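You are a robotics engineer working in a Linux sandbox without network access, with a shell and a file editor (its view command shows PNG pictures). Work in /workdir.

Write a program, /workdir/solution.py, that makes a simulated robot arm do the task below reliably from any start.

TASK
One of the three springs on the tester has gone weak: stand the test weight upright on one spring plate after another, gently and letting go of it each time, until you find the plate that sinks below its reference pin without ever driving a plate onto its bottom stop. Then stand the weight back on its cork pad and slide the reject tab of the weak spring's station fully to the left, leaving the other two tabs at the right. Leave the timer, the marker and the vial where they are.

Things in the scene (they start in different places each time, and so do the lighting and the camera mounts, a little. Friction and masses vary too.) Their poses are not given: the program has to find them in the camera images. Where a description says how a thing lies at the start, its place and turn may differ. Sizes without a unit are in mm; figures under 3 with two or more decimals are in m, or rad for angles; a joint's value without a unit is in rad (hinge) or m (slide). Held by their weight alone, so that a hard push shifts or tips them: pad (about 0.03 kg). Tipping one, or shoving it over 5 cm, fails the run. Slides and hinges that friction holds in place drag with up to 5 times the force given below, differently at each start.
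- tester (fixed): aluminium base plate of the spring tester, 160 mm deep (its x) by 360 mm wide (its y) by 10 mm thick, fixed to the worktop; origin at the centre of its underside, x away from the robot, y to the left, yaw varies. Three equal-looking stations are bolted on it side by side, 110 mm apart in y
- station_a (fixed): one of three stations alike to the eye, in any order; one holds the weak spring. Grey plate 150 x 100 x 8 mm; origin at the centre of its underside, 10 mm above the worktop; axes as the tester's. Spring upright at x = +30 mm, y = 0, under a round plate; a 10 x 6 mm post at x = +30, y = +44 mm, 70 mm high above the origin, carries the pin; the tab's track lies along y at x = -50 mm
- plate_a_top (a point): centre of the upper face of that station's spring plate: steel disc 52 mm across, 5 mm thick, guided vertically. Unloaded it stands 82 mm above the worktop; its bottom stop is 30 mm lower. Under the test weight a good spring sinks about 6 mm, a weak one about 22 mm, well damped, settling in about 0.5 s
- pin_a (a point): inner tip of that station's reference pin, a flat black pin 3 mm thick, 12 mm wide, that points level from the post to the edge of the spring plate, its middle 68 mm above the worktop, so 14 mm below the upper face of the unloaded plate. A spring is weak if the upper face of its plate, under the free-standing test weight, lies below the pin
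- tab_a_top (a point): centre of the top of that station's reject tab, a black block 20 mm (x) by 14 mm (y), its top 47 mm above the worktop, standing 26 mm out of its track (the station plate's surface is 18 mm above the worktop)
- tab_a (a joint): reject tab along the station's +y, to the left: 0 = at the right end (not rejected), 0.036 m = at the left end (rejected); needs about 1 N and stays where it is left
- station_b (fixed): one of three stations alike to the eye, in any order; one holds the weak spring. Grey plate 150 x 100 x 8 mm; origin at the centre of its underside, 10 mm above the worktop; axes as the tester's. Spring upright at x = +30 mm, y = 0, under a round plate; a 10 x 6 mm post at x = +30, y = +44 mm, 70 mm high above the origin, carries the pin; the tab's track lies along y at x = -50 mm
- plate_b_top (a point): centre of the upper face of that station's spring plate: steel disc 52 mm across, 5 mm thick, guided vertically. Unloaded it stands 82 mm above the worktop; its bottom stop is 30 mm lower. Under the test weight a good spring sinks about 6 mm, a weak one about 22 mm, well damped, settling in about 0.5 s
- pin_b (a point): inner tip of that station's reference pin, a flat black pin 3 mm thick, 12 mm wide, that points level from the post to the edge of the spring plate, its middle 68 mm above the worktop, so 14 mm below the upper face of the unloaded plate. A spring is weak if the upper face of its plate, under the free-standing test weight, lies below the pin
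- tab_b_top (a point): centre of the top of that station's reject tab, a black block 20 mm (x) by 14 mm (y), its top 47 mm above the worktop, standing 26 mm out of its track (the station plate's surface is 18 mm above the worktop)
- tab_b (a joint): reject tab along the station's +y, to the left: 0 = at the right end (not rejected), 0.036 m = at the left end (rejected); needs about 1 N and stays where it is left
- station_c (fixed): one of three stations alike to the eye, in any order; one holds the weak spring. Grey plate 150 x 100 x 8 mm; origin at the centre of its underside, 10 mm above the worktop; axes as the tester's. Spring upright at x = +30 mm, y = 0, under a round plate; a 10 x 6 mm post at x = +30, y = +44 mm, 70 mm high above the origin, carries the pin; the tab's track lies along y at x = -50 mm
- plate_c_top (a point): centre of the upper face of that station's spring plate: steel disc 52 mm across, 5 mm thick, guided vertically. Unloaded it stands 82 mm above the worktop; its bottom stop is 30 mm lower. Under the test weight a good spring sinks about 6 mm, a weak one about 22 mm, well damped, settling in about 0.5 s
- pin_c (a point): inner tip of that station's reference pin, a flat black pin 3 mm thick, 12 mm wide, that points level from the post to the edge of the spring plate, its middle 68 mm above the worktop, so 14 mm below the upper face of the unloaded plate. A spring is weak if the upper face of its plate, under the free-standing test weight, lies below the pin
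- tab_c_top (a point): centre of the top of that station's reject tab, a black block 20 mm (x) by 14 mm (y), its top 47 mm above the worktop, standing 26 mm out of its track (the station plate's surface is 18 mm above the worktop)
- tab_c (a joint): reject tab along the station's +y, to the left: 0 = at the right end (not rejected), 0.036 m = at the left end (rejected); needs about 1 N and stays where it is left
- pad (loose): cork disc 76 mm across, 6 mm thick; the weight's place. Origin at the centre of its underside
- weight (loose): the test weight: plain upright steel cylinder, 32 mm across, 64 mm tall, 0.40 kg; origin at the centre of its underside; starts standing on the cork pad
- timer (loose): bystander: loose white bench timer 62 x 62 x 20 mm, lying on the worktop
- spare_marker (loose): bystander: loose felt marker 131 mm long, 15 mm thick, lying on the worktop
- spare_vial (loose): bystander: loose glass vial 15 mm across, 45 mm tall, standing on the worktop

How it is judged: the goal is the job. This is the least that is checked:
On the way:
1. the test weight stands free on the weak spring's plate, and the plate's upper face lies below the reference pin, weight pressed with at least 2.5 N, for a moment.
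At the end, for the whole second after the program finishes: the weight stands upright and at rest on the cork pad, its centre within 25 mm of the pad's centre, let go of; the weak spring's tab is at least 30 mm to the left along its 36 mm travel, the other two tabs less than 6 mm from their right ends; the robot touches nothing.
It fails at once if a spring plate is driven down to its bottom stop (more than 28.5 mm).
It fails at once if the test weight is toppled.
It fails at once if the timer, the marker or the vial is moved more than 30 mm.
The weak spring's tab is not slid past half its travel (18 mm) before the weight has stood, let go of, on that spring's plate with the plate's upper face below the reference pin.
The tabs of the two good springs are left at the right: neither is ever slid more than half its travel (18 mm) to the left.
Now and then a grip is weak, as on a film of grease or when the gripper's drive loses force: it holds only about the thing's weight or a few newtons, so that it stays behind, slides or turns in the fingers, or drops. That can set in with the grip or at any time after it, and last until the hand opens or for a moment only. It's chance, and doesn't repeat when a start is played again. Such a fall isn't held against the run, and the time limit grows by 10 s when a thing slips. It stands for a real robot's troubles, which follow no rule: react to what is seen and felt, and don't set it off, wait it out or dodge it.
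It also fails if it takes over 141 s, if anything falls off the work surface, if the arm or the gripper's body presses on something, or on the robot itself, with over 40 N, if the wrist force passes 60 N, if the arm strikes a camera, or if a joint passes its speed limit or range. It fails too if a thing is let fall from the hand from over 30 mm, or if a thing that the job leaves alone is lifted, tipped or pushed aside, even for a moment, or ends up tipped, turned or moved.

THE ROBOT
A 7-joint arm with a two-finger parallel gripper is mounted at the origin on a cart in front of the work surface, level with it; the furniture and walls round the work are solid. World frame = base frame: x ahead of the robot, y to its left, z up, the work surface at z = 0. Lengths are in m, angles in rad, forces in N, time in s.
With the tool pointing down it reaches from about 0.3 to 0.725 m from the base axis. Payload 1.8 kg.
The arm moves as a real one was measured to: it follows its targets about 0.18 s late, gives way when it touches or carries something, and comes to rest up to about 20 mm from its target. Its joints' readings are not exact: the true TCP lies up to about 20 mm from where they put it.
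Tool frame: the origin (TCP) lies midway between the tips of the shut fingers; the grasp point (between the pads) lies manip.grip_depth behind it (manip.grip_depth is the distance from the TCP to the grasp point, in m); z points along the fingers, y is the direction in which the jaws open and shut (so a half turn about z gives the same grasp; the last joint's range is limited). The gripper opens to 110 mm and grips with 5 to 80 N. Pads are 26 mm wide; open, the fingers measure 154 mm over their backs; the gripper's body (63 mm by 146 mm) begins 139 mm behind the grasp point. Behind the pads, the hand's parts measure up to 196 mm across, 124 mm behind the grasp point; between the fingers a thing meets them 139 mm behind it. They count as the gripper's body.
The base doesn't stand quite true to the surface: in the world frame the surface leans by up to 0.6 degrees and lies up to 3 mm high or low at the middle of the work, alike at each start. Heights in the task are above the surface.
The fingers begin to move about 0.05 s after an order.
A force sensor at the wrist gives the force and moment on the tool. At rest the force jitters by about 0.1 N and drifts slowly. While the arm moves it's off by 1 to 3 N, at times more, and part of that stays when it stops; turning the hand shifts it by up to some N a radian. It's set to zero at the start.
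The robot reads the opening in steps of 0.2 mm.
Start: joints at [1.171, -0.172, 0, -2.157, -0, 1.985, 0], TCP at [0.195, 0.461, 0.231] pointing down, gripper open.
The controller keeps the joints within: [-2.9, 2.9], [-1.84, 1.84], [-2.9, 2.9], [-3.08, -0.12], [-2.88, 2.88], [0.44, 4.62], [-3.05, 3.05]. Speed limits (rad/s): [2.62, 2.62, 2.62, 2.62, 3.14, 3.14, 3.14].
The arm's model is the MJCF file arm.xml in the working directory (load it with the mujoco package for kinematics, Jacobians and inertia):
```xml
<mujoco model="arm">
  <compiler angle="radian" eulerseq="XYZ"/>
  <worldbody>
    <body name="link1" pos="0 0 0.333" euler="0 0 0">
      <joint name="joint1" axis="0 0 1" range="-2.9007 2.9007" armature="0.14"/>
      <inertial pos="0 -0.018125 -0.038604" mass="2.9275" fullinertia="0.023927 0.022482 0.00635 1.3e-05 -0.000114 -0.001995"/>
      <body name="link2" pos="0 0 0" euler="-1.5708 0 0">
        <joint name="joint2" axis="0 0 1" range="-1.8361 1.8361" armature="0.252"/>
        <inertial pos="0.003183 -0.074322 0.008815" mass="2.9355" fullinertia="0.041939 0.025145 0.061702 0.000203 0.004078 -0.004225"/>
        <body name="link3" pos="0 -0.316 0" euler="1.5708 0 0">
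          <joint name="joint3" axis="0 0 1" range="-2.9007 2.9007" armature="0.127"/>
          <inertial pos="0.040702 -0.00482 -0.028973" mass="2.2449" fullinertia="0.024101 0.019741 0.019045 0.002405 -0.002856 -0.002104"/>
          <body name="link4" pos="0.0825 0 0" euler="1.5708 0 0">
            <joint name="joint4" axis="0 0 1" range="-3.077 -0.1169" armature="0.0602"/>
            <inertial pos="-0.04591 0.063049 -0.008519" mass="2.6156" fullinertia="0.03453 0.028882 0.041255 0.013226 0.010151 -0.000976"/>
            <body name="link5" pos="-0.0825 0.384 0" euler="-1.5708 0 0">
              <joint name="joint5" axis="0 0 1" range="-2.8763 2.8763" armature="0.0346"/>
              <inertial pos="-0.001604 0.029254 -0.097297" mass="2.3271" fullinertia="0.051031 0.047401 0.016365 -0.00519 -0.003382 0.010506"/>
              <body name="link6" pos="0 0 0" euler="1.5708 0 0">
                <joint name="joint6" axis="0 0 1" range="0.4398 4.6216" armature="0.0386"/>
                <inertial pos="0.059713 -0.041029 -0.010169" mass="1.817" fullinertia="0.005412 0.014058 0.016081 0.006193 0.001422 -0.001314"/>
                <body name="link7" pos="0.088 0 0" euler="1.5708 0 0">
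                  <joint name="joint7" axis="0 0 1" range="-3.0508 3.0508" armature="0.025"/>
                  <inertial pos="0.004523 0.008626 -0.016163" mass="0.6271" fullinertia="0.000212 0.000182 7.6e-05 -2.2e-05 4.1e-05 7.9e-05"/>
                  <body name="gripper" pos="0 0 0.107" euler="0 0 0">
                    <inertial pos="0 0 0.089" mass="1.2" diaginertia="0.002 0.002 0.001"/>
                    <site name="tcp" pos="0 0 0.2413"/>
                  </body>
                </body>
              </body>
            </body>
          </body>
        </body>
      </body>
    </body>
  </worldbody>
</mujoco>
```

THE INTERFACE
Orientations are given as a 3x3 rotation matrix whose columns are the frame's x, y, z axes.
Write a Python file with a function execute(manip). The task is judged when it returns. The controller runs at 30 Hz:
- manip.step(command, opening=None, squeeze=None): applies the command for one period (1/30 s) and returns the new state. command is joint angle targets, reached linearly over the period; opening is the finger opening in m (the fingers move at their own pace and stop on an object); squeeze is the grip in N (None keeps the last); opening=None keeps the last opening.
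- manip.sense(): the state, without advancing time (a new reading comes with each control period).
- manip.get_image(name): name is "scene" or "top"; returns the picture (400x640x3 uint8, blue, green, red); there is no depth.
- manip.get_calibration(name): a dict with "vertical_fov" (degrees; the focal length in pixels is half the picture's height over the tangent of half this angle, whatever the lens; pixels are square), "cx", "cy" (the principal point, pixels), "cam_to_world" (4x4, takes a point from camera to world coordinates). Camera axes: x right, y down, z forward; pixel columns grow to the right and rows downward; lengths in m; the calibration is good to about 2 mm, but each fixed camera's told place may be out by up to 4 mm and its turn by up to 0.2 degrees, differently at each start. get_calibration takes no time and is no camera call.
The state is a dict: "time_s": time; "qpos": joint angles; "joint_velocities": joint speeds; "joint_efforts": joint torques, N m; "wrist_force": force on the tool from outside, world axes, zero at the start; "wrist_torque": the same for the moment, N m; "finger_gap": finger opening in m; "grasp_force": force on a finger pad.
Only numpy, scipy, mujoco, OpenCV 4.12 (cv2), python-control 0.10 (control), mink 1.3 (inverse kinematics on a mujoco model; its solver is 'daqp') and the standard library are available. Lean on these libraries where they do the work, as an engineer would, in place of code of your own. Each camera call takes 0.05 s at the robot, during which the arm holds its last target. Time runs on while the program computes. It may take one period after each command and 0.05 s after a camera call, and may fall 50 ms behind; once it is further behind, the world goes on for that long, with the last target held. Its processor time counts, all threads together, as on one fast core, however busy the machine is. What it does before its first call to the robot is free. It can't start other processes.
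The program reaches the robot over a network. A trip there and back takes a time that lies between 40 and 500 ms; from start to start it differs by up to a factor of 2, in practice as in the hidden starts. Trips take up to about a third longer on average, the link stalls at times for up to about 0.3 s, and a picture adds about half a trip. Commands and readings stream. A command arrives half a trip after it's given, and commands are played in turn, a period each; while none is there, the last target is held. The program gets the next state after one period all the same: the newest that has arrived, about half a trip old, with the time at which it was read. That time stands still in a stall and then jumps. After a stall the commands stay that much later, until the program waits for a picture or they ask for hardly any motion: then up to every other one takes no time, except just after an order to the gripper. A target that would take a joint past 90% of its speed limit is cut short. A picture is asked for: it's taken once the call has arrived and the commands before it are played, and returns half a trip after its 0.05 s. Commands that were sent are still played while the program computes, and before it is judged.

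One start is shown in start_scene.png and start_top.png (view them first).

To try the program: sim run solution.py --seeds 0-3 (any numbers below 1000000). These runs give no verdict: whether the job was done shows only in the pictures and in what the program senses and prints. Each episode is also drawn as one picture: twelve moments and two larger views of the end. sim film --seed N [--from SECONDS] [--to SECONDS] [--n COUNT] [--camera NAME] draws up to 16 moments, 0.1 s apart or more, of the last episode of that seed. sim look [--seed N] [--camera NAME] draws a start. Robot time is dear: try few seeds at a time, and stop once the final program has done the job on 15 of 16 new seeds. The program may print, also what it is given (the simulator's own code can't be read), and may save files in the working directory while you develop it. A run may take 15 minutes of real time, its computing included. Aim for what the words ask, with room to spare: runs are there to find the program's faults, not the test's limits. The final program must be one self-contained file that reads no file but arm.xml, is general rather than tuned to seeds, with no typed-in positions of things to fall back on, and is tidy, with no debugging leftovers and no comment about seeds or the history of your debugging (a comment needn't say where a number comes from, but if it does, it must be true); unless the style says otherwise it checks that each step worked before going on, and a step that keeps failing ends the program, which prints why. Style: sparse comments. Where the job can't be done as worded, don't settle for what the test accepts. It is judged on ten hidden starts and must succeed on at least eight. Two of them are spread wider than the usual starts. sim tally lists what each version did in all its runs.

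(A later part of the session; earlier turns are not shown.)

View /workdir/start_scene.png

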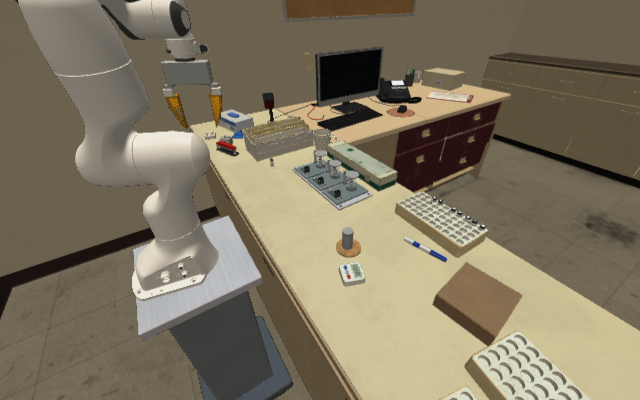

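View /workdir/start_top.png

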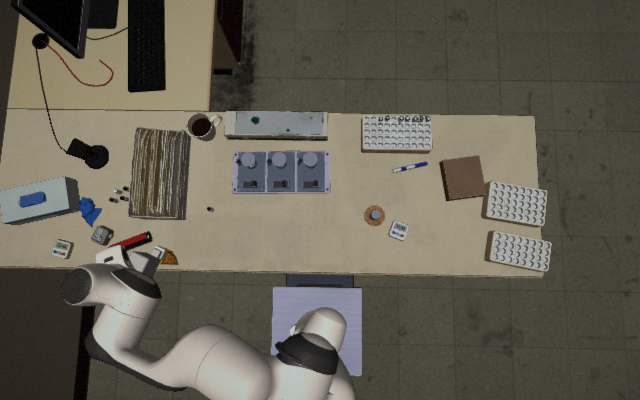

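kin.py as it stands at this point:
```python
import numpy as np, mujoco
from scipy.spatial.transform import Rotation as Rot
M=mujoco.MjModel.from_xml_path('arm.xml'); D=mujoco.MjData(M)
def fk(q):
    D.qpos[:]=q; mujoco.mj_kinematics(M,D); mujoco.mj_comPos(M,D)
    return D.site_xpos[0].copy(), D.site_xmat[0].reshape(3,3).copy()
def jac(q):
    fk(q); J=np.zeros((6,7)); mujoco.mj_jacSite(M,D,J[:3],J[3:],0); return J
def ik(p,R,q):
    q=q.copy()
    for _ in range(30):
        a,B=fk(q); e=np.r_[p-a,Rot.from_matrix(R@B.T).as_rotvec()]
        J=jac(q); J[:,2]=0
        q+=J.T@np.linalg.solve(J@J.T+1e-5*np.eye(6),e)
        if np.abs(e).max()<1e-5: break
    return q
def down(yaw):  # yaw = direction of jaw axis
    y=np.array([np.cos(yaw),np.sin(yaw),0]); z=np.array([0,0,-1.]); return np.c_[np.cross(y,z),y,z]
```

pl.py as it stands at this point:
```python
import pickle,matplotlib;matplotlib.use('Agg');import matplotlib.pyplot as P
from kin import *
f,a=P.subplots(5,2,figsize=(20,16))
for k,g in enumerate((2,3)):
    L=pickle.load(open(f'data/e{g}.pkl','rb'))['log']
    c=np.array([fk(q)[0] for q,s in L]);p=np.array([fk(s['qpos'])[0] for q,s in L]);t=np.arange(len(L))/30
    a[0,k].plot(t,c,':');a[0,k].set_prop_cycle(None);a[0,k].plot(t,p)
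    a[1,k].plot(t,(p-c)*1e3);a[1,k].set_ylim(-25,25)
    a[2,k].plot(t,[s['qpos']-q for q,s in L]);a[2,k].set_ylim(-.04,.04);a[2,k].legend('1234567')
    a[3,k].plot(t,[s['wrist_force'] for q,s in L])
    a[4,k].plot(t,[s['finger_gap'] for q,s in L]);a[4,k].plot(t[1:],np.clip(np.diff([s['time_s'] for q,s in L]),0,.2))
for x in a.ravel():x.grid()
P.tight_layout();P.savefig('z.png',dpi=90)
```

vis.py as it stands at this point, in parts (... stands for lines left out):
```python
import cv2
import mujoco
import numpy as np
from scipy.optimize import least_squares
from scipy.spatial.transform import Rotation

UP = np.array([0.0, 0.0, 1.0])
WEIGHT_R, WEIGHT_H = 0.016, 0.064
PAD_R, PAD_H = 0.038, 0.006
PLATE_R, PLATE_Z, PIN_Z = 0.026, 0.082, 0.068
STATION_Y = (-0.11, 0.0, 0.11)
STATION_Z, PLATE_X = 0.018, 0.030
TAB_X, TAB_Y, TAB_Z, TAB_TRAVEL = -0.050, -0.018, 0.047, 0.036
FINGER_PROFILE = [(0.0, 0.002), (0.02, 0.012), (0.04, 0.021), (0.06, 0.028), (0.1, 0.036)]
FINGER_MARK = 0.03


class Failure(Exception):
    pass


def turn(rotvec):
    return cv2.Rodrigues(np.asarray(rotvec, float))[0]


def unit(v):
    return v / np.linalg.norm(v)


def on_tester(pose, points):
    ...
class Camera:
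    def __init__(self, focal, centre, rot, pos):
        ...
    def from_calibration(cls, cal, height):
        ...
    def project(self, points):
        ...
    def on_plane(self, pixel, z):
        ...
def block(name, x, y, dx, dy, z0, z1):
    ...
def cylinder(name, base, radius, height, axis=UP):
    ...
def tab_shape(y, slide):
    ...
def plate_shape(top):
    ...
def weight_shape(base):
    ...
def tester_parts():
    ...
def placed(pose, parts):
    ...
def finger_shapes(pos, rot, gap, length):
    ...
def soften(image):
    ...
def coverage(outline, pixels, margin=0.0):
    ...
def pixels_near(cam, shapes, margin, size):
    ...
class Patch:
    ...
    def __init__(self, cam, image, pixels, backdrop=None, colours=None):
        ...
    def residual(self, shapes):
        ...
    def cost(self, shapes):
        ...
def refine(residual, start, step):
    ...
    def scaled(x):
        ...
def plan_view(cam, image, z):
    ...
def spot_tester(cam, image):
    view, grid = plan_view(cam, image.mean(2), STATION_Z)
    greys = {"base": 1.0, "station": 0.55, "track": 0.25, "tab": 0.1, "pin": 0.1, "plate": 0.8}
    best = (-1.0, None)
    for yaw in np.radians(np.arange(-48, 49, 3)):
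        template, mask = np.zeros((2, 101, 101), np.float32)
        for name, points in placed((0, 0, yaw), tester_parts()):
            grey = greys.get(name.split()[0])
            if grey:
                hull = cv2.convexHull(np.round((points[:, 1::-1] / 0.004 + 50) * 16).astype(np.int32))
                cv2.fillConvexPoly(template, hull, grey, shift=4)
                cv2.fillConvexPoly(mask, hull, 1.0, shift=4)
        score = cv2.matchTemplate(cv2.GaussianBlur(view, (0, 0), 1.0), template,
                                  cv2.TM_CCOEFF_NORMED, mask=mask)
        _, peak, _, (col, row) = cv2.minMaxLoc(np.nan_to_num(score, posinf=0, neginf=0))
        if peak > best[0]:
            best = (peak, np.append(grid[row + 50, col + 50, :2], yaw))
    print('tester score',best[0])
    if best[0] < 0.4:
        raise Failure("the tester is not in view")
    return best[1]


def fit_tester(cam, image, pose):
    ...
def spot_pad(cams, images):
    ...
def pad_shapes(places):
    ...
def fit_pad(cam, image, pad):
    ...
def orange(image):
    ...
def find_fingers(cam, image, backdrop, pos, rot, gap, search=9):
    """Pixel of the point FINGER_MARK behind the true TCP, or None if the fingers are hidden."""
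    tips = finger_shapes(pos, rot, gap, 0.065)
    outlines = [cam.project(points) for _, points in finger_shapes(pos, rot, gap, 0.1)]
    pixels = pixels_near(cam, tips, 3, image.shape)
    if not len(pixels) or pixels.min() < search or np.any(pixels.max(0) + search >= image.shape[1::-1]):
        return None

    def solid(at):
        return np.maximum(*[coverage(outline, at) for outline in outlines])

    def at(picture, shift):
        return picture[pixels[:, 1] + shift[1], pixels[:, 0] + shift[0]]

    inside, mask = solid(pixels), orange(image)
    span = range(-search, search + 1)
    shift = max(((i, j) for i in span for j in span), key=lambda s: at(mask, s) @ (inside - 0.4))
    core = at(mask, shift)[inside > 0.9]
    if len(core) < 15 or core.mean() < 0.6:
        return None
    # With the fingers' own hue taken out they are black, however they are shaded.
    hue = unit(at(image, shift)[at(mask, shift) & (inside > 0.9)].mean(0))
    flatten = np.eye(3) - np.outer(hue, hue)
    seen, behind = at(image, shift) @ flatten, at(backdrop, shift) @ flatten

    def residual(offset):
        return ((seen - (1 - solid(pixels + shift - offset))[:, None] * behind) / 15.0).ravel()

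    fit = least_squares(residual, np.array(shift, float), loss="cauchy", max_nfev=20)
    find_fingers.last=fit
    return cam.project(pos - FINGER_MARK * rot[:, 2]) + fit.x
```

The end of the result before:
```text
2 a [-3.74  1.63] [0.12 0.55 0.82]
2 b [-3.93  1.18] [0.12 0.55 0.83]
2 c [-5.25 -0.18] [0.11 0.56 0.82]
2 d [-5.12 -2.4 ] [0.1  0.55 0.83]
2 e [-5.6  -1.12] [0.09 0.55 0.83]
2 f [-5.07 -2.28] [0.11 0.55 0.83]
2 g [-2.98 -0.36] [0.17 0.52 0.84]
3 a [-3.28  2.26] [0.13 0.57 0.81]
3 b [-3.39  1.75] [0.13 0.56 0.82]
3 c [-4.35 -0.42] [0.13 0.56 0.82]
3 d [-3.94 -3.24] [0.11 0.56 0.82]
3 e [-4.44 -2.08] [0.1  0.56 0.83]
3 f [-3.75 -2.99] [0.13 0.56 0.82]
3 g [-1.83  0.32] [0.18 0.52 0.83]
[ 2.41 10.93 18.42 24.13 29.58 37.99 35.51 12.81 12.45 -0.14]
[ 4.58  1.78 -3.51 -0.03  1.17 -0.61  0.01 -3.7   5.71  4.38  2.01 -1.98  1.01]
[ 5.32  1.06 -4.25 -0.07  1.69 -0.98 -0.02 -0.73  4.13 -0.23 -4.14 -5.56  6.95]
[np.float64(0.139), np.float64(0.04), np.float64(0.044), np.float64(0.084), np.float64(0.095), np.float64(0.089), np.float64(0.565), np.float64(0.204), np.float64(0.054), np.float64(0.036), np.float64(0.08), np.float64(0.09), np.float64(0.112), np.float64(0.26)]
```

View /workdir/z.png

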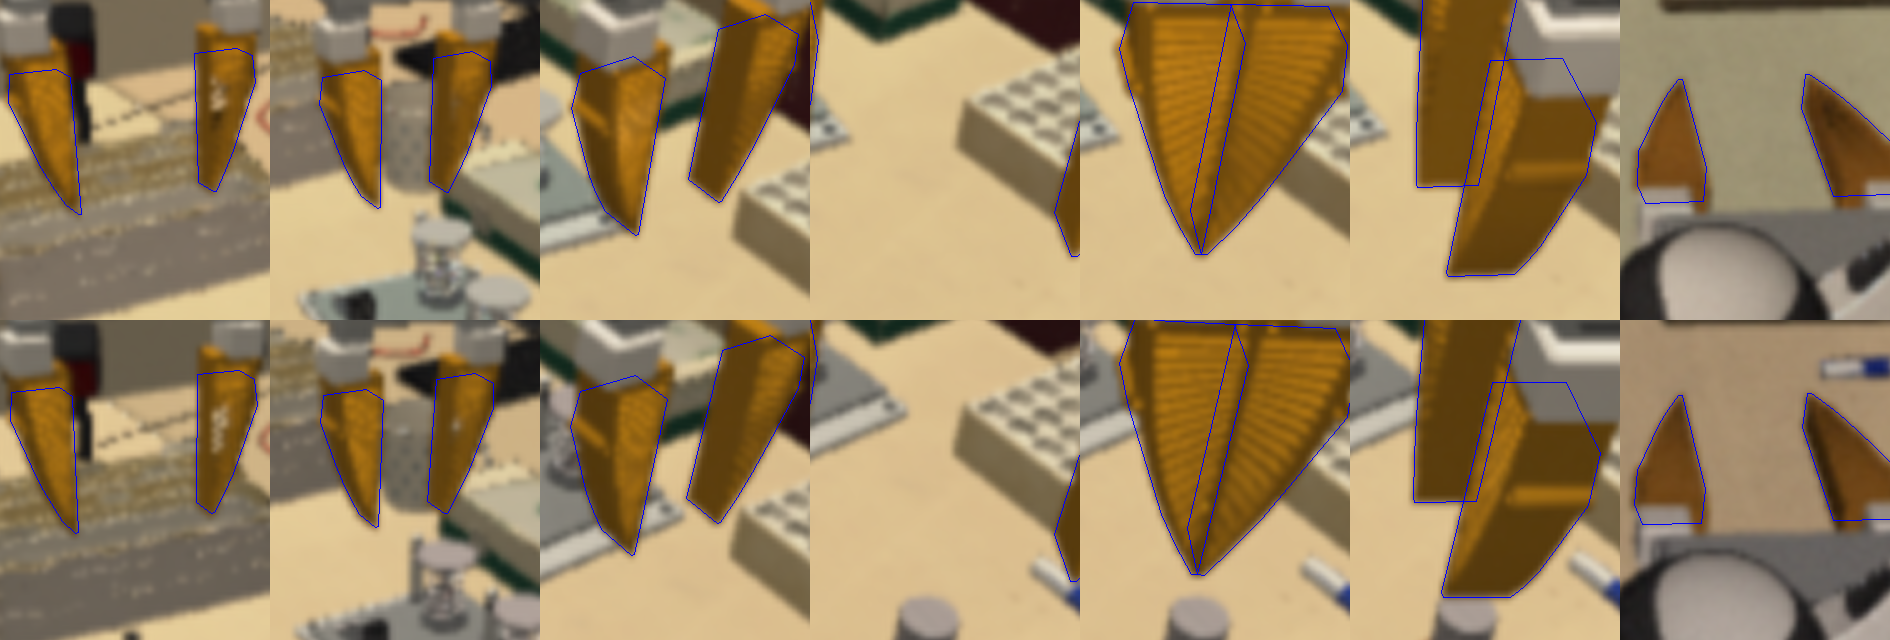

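```bash
cd /workdir; python - <<'E'
s=open('vis.py').read()
s=s.replace("import mujoco\n","import mink\nimport mujoco\n")
s=s.replace("[(0.0, 0.002), (0.02, 0.012), (0.04, 0.021), (0.06, 0.028), (0.1, 0.036)]","[(0.0, 0.0024), (0.015, 0.0109), (0.03, 0.0184), (0.045, 0.0242), (0.06, 0.0296),\n                  (0.1, 0.042)]")
s=s.replace("    print('tester score',best[0])\n","").replace("    find_fingers.last=fit\n","")
s=''.join(l for l in s.splitlines(True) if 's2=score' not in l)
open('p1.py','w').write(s)
E
cat > p2.py <<'E'


class Survey:
    """Joint estimate of the joint offsets, the camera poses and the places of things.

    Its frame is the base frame, levelled so that the worktop is z = 0.
    """

    # Joint offsets, lean and height of the worktop, turn and shift of each camera.
    SPREAD = np.r_[[0.02] * 7, 0.007, 0.007, 0.002, [0.003] * 12]
    TESTER_MARKS = np.array([[0.0, -0.12, 0.03], [0.0, 0.12, 0.03]])

    def __init__(self, model, told, images):
        self.model, self.data, self.told = model, mujoco.MjData(model), told
        self.sightings, self.touches, self.marks, self.colours = [], [], {}, {}
        tester, pad = spot_tester(told["top"], images["top"]), spot_pad(told, images)
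        for name in ("top", "scene"):
            tester, tester_colours = fit_tester(told[name], images[name], tester)
            places, pad_colours = fit_pad(told[name], images[name], pad)
            self.colours[name] = {**tester_colours, **pad_colours}
            self.adopt(np.r_[np.zeros(len(self.SPREAD)), tester, places])
            self.marks[name] = told[name].project(self.landmarks())
        self.solve()

    def adopt(self, x):
        self.x, self.offsets = x, x[:7]
        self.level = turn([x[7], x[8], 0.0])
        middle = np.array([0.5, 0.0, 0.0])
        self.origin = middle - self.level @ middle + x[9] * UP
        self.cams = {}
        for (name, cam), fix in zip(self.told.items(), x[10:22].reshape(2, 6)):
            self.cams[name] = Camera(cam.focal, cam.centre, self.level @ turn(fix[:3]) @ cam.rot,
                                     self.level @ (cam.pos + fix[3:]) + self.origin)
        self.tester = x[22:25]
        self.pad, self.weight = np.append(x[25:27], PAD_H), np.append(x[27:29], PAD_H)

    def landmarks(self):
        return np.vstack([on_tester(self.tester, self.TESTER_MARKS), self.pad,
                          self.weight + 0.6 * WEIGHT_H * UP])

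    def tool(self, q):
        self.data.qpos[:] = q + self.offsets
        mujoco.mj_kinematics(self.model, self.data)
        site = self.data.site("tcp")
        return self.level @ site.xpos + self.origin, self.level @ site.xmat.reshape(3, 3)

    def residual(self, x):
        self.adopt(x)
        terms = [x[:len(self.SPREAD)] / self.SPREAD]
        landmarks = self.landmarks()
        for name, pixels in self.marks.items():
            terms.append((self.cams[name].project(landmarks) - pixels).ravel() / 0.3)
        for name, q, pixel in self.sightings:
            pos, rot = self.tool(q)
            terms.append((self.cams[name].project(pos - FINGER_MARK * rot[:, 2]) - pixel) / 0.35)
        for q, z in self.touches:
            terms.append([(self.tool(q)[0][2] - z) / 0.0007])
        return np.concatenate(terms)

    def solve(self):
        fit = least_squares(self.residual, self.x, x_scale=0.005, ftol=1e-3, max_nfev=6)
        self.adopt(fit.x)

    def plate(self, station):
        return on_tester(self.tester, [PLATE_X, STATION_Y[station], PLATE_Z])


def tool_down(yaw):
    """Fingers straight down, jaws opening along the given heading."""
    jaws = np.array([np.cos(yaw), np.sin(yaw), 0.0])
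    return np.column_stack([np.cross(jaws, -UP), jaws, -UP])


class Arm:
    """Streams tool poses, with feed-forward for joint friction, sag and the load."""

    JOINT_STIFFNESS = np.diag([38.0, 31.0, 55.0, 24.0, 36.0, 26.0, 11.0])
    FLANGE_STIFFNESS = np.diag([390.0] * 3 + [12.5] * 3)
    FRICTION = np.array([0.62, 1.05, 0.6, 0.92, 0.65, 0.72, 0.42])
    POSTURE = np.array([0.0, 0.2, 0.0, -2.1, 0.0, 2.3, -1.0])

    def __init__(self, manip, survey, delay):
        self.manip, self.survey, self.delay = manip, survey, delay
        self.state = manip.sense()
        self.q = np.array(self.state["qpos"])
        self.bias = np.array([0.0, -2.15, 0.1, 0.95, 0.0, 0.15, 0.0])
        self.sliding = np.zeros(7)
        self.load = 0.0
        self.opening, self.squeeze = self.state["finger_gap"], SQUEEZE
        self.holding = False
        model = survey.model
        self.config = mink.Configuration(model)
        self.reach = mink.FrameTask("tcp", "site", position_cost=1.0, orientation_cost=0.3)
        self.posture = mink.PostureTask(model, cost=[0, 0, 2e-3, 0, 0, 0, 0])
        self.posture.set_target(self.POSTURE)
        self.limits = [mink.ConfigurationLimit(model, min_distance_from_limits=0.08)]

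    def pose(self):
        return self.survey.tool(self.state["qpos"])

    def aim(self):
        return self.survey.tool(self.q)

    def joints_for(self, pos, rot, q, rounds=2):
        survey = self.survey
        self.config.update(q + survey.offsets)
        self.reach.set_target(mink.SE3.from_rotation_and_translation(
            mink.SO3.from_matrix(survey.level.T @ rot), survey.level.T @ (pos - survey.origin)))
        for _ in range(rounds):
            speed = mink.solve_ik(self.config, [self.reach, self.posture], 1.0, "daqp",
                                  damping=1e-4, limits=self.limits)
            self.config.integrate_inplace(speed, 1.0)
        return self.config.q - survey.offsets

    def stiffness(self):
        """Joint stiffness matrix, and the joint torques that carry 1 N at the TCP."""
        model, data = self.survey.model, self.config.data
        self.config.update(self.q)
        flange, tip = np.zeros((6, 7)), np.zeros((3, 7))
        mujoco.mj_jacBody(model, data, flange[:3], flange[3:], model.body("gripper").id)
        mujoco.mj_jacSite(model, data, tip, None, model.site("tcp").id)
        return self.JOINT_STIFFNESS + flange.T @ self.FLANGE_STIFFNESS @ flange, tip[2]

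    def step(self, q=None):
        if q is not None:
            self.sliding = np.clip(self.sliding + (q - self.q) / 0.0008, -1, 1)
            self.q = q
        stiffness, lever = self.stiffness()
        torque = self.bias + self.FRICTION * self.sliding + self.load * lever
        self.state = self.manip.step(self.q + np.linalg.solve(stiffness, torque),
                                     opening=self.opening, squeeze=self.squeeze)
        if self.holding and self.state["finger_gap"] < 1.5 * WEIGHT_R:
            self.holding, self.load = False, 0.0
            raise Dropped("the weight slipped out of the fingers")

    def track(self, pos, rot):
        self.step(self.joints_for(pos, rot, self.q))

    def move(self, pos, rot=None, speed=0.25):
        start, start_rot = self.aim()
        spin = Rotation.from_matrix((start_rot if rot is None else rot) @ start_rot.T).as_rotvec()
        distance, angle = np.linalg.norm(pos - start), np.linalg.norm(spin)
        duration = max(distance / speed, angle / 0.9, 2.6 * np.sqrt(distance), 0.15)
        for u in np.linspace(0, 1, int(duration * RATE) + 2)[1:]:
            u = u * u * (3 - 2 * u)
            self.track(start + u * (pos - start), turn(u * spin) @ start_rot)
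        if np.linalg.norm(self.aim()[0] - pos) > 0.005:
            raise Failure(f"the point {np.round(pos, 3)} is out of reach")

    def wait(self, seconds):
        """Holds still; returns the mean wrist force."""
        forces = []
        for _ in range(max(1, round(seconds * RATE))):
            self.step()
            forces.append(self.state["wrist_force"])
        return np.mean(forces, axis=0)

    def rest(self):
        self.wait(self.delay + 0.1)
        still_since = self.state["time_s"]
        for _ in range(2 * RATE):
            self.step()
            if np.abs(self.state["joint_velocities"]).max() > 0.012:
                still_since = self.state["time_s"]
            elif self.state["time_s"] - still_since > 0.09:
                break

    def settle(self, tolerance=0.002):
        """Comes to rest, and trims the feed-forward until the tool is where it is aimed."""
        for _ in range(4):
            self.rest()
            (pos, rot), (goal, goal_rot) = self.pose(), self.aim()
            if np.linalg.norm(pos - goal) < tolerance and np.linalg.norm(rot - goal_rot) < 0.04:
                return
            if np.linalg.norm(pos - goal) > 0.03:
                raise Failure("the arm is held back from its target")
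            error = self.q - self.state["qpos"]
            self.bias += 0.8 * self.stiffness()[0] @ error
            self.sliding = np.clip(self.sliding + error / 0.002, -1, 1)

    def relax(self):
        """Aims at where the arm is, so that it stops pressing."""
        self.q, self.sliding = np.array(self.state["qpos"]), np.zeros(7)

    def set_jaws(self, opening, speed=0.1):
        count = int(abs(opening - self.opening) / speed * RATE) + 1
        for self.opening in np.linspace(self.opening, opening, count + 1)[1:]:
            self.step()

    def look(self, name):
        image = soften(self.manip.get_image(name))
        self.state = self.manip.sense()
        return image
E
cat > p3.py <<'E'


class Job:
    def __init__(self, manip, model):
        began = manip.sense()["time_s"]
        self.backdrop = {name: soften(manip.get_image(name)) for name in CAMERAS}
        # A picture takes one and a half trips over the network, and 0.05 s.
        trip = float(np.clip(((manip.sense()["time_s"] - began) / 2 - 0.05) / 1.5, 0.1, 0.6))
        told = {name: Camera.from_calibration(manip.get_calibration(name), image.shape[0])
                for name, image in self.backdrop.items()}
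        self.survey = Survey(model, told, self.backdrop)
        self.arm = Arm(manip, self.survey, trip)
        self.home = self.arm.pose()
        self.weight = self.survey.weight
        self.grip = np.zeros(3)
        self.heft = WEIGHT_FORCE
        self.say(f"trip {trip:.2f} tester {self.survey.tester} pad {self.survey.pad}")

    def say(self, text):
        print(f"{self.arm.state['time_s']:5.1f} s  {text}")

    def hand_for(self, place):
        """Jaws across the scene camera's view, as far as the tester's posts allow."""
        view = place - self.survey.cams["scene"].pos
        across, yaw = np.arctan2(view[1], view[0]) - np.pi / 2, self.survey.tester[2]
        return tool_down(np.clip(across, yaw - 0.6, yaw + 0.6))

    def sight(self, name, image=None):
        """Finds the fingers in a picture and refines the survey; False if they are hidden."""
        arm, survey = self.arm, self.survey
        image = arm.look(name) if image is None else image
        pixel = find_fingers(survey.cams[name], image, self.backdrop[name], *arm.pose(),
                             max(arm.state["finger_gap"], 0.0))
        if pixel is None:
            self.say("fingers hidden " + name)
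            return False
        before = arm.pose()[0]
        survey.sightings.append((name, np.array(arm.state["qpos"]), pixel))
        survey.solve()
        self.say(f"sight {name} moved {(arm.pose()[0]-before)*1e3} err {(arm.pose()[0]-arm.aim()[0])*1e3}")
        return True

    def calibrate(self):
        """Shows the fingers to both cameras, then feels the top of the weight."""
        arm, survey = self.arm, self.survey
        arm.opening = 0.0
        for share in (0.0, 0.5, 1.0):
            place = (1 - share) * survey.plate(1) + share * survey.pad
            heading = np.arctan2(place[1], place[0])
            out = np.array([np.cos(heading), np.sin(heading), 0.0])
            arm.move(0.56 * out + 0.19 * UP, turn(0.8 * np.cross(out, UP)) @ tool_down(heading - 0.6), 0.3)
            arm.rest()
            if all([self.sight(name) for name in CAMERAS]):
                break
        else:
            raise Failure("the fingers are not seen by both cameras")
        rot = self.hand_for(survey.weight)
        arm.move(survey.weight + (WEIGHT_H + 0.07) * UP, rot)
        arm.move(survey.weight + (WEIGHT_H + 0.022) * UP)
        arm.settle(0.004)
        if not self.sight("scene"):
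            raise Failure("the fingers are not seen above the weight")
        arm.move(survey.weight + (WEIGHT_H + 0.012) * UP)
        free = arm.wait(0.3)[2]
        pos = arm.aim()[0]
        while arm.state["wrist_force"][2] - free < 1.2:
            pos = pos - 0.012 / RATE * UP
            if pos[2] < PAD_H + WEIGHT_H - 0.02:
                raise Failure("the top of the weight was not felt")
            arm.track(pos, rot)
        self.say(f"touch {arm.pose()[0]-survey.weight}")
        survey.touches.append((np.array(arm.state["qpos"]), PAD_H + WEIGHT_H))
        arm.move(pos + 0.025 * UP)
        survey.solve()
        self.weight = survey.weight

    def straddle(self):
        """Brings the open fingers down round the standing weight."""
        arm, rot = self.arm, self.hand_for(self.weight)
        arm.opening = JAWS_OPEN
        arm.move(self.weight + (WEIGHT_H + 0.015) * UP, rot)
        arm.settle(0.003)
        self.sight("scene")
        arm.move(self.weight + GRIP_HEIGHT * UP, rot, 0.06)
        arm.settle()

    def pick(self):
        """Grips the weight between the fingers and lifts it clear; False if it stays behind."""
        arm = self.arm
        free = arm.wait(0.2)[2]
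        arm.set_jaws(2 * WEIGHT_R - 0.004, 0.07)
        arm.opening = 0.0
        arm.wait(arm.delay + 0.25)
        pos, rot = arm.pose()
        self.grip = rot.T @ (self.weight - pos) * [1, 0, 1]
        self.say(f"grip {self.grip*1e3} gap {arm.state['finger_gap']} force {arm.state['grasp_force']} {arm.state['wrist_force']}")
        arm.holding, arm.load = True, self.heft
        arm.move(arm.aim()[0] + (max(CARRY_Z - self.weight[2], 0.02)) * UP, speed=0.08)
        arm.rest()
        self.say(f"heft {free-arm.wait(0.2)[2]}")

    def lower(self, place):
        """Lowers the weight ever more slowly as its load passes to what it stands on."""
        arm = self.arm
        hanging = arm.wait(0.25)[2]
        pos, rot = arm.aim()
        borne = 0.0
        while borne < 0.8:
            pos = pos - 0.015 * min(1 - borne, 1.0) / RATE * UP
            arm.track(pos, rot)
            borne += 0.5 * ((arm.state["wrist_force"][2] - hanging) / self.heft - borne)
            depth = place[2] - (arm.pose()[0] + rot @ self.grip)[2]
            if depth > 0.021:
                break
        arm.wait(arm.delay)
        self.say(f"lowered: borne {(arm.wait(0.1)[2]-hanging)/self.heft:.2f} at {(arm.pose()[0] + rot @ self.grip-place)*1e3}")

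    def stand_on(self, place):
        arm, rot = self.arm, self.hand_for(place)
        arm.move(np.append(place[:2], CARRY_Z) - rot @ self.grip, rot, 0.18)
        if place[2] < CARRY_Z - 0.04:
            arm.move(place + 0.015 * UP - rot @ self.grip, rot, 0.1)
        arm.settle()
        arm.look("scene")
        self.lower(place)
        self.weight = arm.pose()[0] + rot @ self.grip
        arm.holding, arm.opening = False, 2 * WEIGHT_R
        arm.relax()
        arm.load = 0.0
        arm.set_jaws(JAWS_OPEN)
        arm.wait(0.7)
        self.say(f"released {(arm.pose()[0] + rot @ self.grip-place)*1e3}")
        arm.look("scene")

    def push_tab(self, station):
        arm, tester = self.arm, self.survey.tester
        rot = tool_down(tester[2])
        left = turn(UP * tester[2])[:, 1]
        contact = on_tester(tester, [TAB_X, STATION_Y[station] + TAB_Y - 0.007 - FINGER_HALF_WIDTH,
                                     TAB_Z - 0.015])
        start = contact - 0.010 * left
        arm.opening = 0.0
        arm.move(start + 0.09 * UP, rot)
        arm.move(start + 0.03 * UP, rot)
        arm.settle(0.003)
        self.sight("scene")
        arm.move(start, rot, 0.05)
        arm.settle(0.003)
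        free = arm.wait(0.15)
        for travel in np.arange(-0.010, TAB_TRAVEL + 0.03, 0.018 / RATE):
            arm.track(contact + travel * left, rot)
            if (free - arm.state["wrist_force"]) @ left > 7.5:
                break
        self.say(f"pushed {(arm.pose()[0]-contact)@left} {travel} {arm.state['wrist_force']}")
        back = contact + (TAB_TRAVEL - 0.010) * left
        arm.move(back, rot)
        arm.move(back + 0.11 * UP, rot)

    def run(self):
        arm, survey = self.arm, self.survey
        self.calibrate()
        self.straddle()
        for station in range(3):
            self.pick()
            self.stand_on(survey.plate(station))
            if self.weight[2] < PIN_Z:
                break
        self.pick()
        self.stand_on(survey.pad)
        arm.move(arm.aim()[0] + 0.12 * UP)
        self.push_tab(station)
        arm.move(*self.home)
        arm.rest()
        arm.look("scene"); arm.look("top")
        self.say(f"{survey.x[:22]*1e3}\n{survey.residual(survey.x)[22:]}")


def execute(manip):
    np.set_printoptions(precision=3, suppress=True, linewidth=200)
    cv2.setNumThreads(1)
    model = mujoco.MjModel.from_xml_path("arm.xml")
    try:
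        Job(manip, model).run()
    except Failure as reason:
        print(f"Stopped: {reason}")
E
python - <<'E'
s=open('/workdir/p1.py').read()
s=s.replace("FINGER_MARK = 0.03\n",'''FINGER_MARK, FINGER_HALF_WIDTH = 0.03, 0.013
WEIGHT_FORCE = 0.4 * 9.81
CAMERAS = ("scene", "top")
RATE = 30
SQUEEZE, JAWS_OPEN = 40.0, 0.066
GRIP_HEIGHT = 0.018
CARRY_Z = PLATE_Z + 0.018
''').replace("class Failure(Exception):\n    pass\n","class Failure(Exception):\n    pass\n\n\nclass Dropped(Failure):\n    pass\n")
open('/workdir/p1.py','w').write(s)
E
cat > rec.txt <<'E'


_execute = execute
def execute(manip):
    import pickle, os, traceback
    class Rec:
        grip_depth = manip.grip_depth
        def __init__(s): s.log=[]; s.shots=[]
        def step(s,q,**k):
            r=manip.step(q,**k); s.log.append((np.array(q),k,r)); return r
        def sense(s): return manip.sense()
        def get_calibration(s,n): return manip.get_calibration(n)
        def get_image(s,n):
            im=manip.get_image(n); j=JOBS[-1] if JOBS else None
            x=dict(x=j.survey.x.copy(),grip=j.grip.copy(),weight=np.array(j.weight)) if j is not None and hasattr(j,'grip') else {}
            s.shots.append(dict(name=n,im=im,s=manip.sense(),i=len(s.log),**x)); return im
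    JOBS=[]
    init=Job.__init__
    def hook(self,*a): JOBS.append(self); init(self,*a)
    Job.__init__=hook
    r=Rec()
    try: _execute(r)
    except Exception: traceback.print_exc(file=__import__('sys').stdout)
    Job.__init__=init
    x=JOBS[-1].survey.x
    f='data/r_%d_%d.pkl'%(x[22]*1000,x[23]*1000); print(f)
    pickle.dump(dict(log=r.log,shots=r.shots,x=x,cal={n:manip.get_calibration(n) for n in CAMERAS}),open(f,'wb'))
E
cat p1.py p2.py p3.py > solution.py; cat solution.py rec.txt > dev.py; sim run dev.py --seeds 0
```

```text
seed 0: ran (79.48 s, 0.62 s of it while the program computed)
  peaks (forces smoothed over 0.04 s; joint_speed as a share of its limit): {'wrist_N': 11.19, 'joint_speed': 0.9}
  printed:
      1.4 s  trip 0.23 tester [ 0.527  0.083 -0.196] pad [ 0.468 -0.25   0.006]
      4.6 s  sight scene moved [-0.707 -3.511 -2.215] err [-6.07  -0.184 -4.844]
      5.1 s  sight top moved [-0.574 -1.401  0.871] err [-6.063 -0.165 -4.849]
      8.5 s  sight scene moved [-0.398  9.7    1.31 ] err [-0.832  0.258 -3.375]
     10.2 s  touch [0.   0.   0.07]
     12.0 s  sight scene moved [ 0.085  0.368 -0.015] err [ 0.186  0.704 -0.274]
     15.5 s  grip [-0.153 -0.    17.295] gap 0.02923 force 39.95649306787527 [ 0.353 -0.326 -1.569]
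     17.6 s  heft 4.222275750422275
     24.1 s  lowered: borne 0.88 at [ 0.546 -1.003 -5.854]
     25.3 s  released [ 0.777 -0.997 -7.312]
     26.9 s  grip [-0.314 -0.    15.832] gap 0.032389999999999995 force 1.2497297809943575e-05 [0.126 0.016 0.027]
     28.9 s  heft 4.04405645602312
     34.3 s  lowered: borne 1.03 at [ 0.846 -1.043 -5.922]
     35.3 s  released [ 0.95  -1.028 -6.58 ]
     37.1 s  grip [-0.411 -0.    15.174] gap 0.02923 force 39.9736385997312 [0.002 0.234 0.116]
     38.4 s  heft 4.10908328773826
     45.7 s  lowered: borne 0.85 at [  0.837  -1.116 -17.581]
     46.8 s  released [  0.859  -1.109 -18.163]
     48.5 s  grip [-0.45  -0.    14.589] gap 0.02923 force 39.976853296075205 [-0.179  0.308  0.049]
     50.0 s  heft 3.959902936636965
     58.3 s  lowered: borne 1.24 at [-0.085  0.198  4.612]
     59.3 s  released [-0.034  0.186  4.59 ]
     66.5 s  sight scene moved [ 0.371 -1.423  0.712] err [-0.897 -0.43  -4.417]
     72.9 s  pushed 0.03770592009429475 0.06379999999999998 [-1.17  -7.509  2.192]
     78.0 s  [ -3.167  -3.61    5.463 -10.676  34.777  -8.047   0.      0.997   0.187   0.076  -1.266  -0.287   0.4     1.554   0.999  -1.379  -1.339   1.424  -1.331  -0.799  -0.193   1.434]
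    [-0.185  0.222  0.07  -0.13   0.874 -0.051 -0.136  0.526  0.321  0.169 -0.218 -0.176 -0.433 -0.729  0.414 -0.31   0.058  0.407 -0.598 -0.512 -0.406  0.34   0.348  0.108 -0.036  0.517  0.614]
    data/r_526_81.pkl
seed 0 drawn, picture: /workdir/pics/film_5_0.png
1 run
```

View /workdir/pics/film_5_0.png

```bash
cd /workdir; cat > pl.py <<'E'
import pickle,sys,matplotlib;matplotlib.use('Agg');import matplotlib.pyplot as P
from kin import *
d=pickle.load(open(sys.argv[1],'rb'));L=d['log'];off=d['x'][:7]
t=np.array([s['time_s'] for q,k,s in L]);m=(t>float(sys.argv[2]))&(t<float(sys.argv[3])) if len(sys.argv)>2 else t>0
L=[l for l,k in zip(L,m) if k];t=t[m]
f,a=P.subplots(6,1,figsize=(20,17),sharex=True)
c=np.array([fk(q+off)[0] for q,k,s in L]);p=np.array([fk(s['qpos']+off)[0] for q,k,s in L])
a[0].plot(t,p[:,:2]);a[1].plot(t,c[:,2],':',t,p[:,2]);a[1].set_ylim(0,.16)
a[2].plot(t,[s['wrist_force'] for q,k,s in L]);a[3].plot(t,[s['wrist_torque'] for q,k,s in L]);a[3].set_ylim(-.2,.2)
a[4].plot(t,[s['finger_gap']*1e3 for q,k,s in L]);a[4].plot(t,[s['grasp_force'] for q,k,s in L]);a[4].plot(t,[k['opening']*1e3 for q,k,s in L],':')
a[5].plot(t,[s['joint_velocities'] for q,k,s in L])
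for x in a:x.grid()
P.tight_layout();P.savefig('z.png',dpi=90)
E
python pl.py data/r_526_81.pkl
```

View /workdir/z.png

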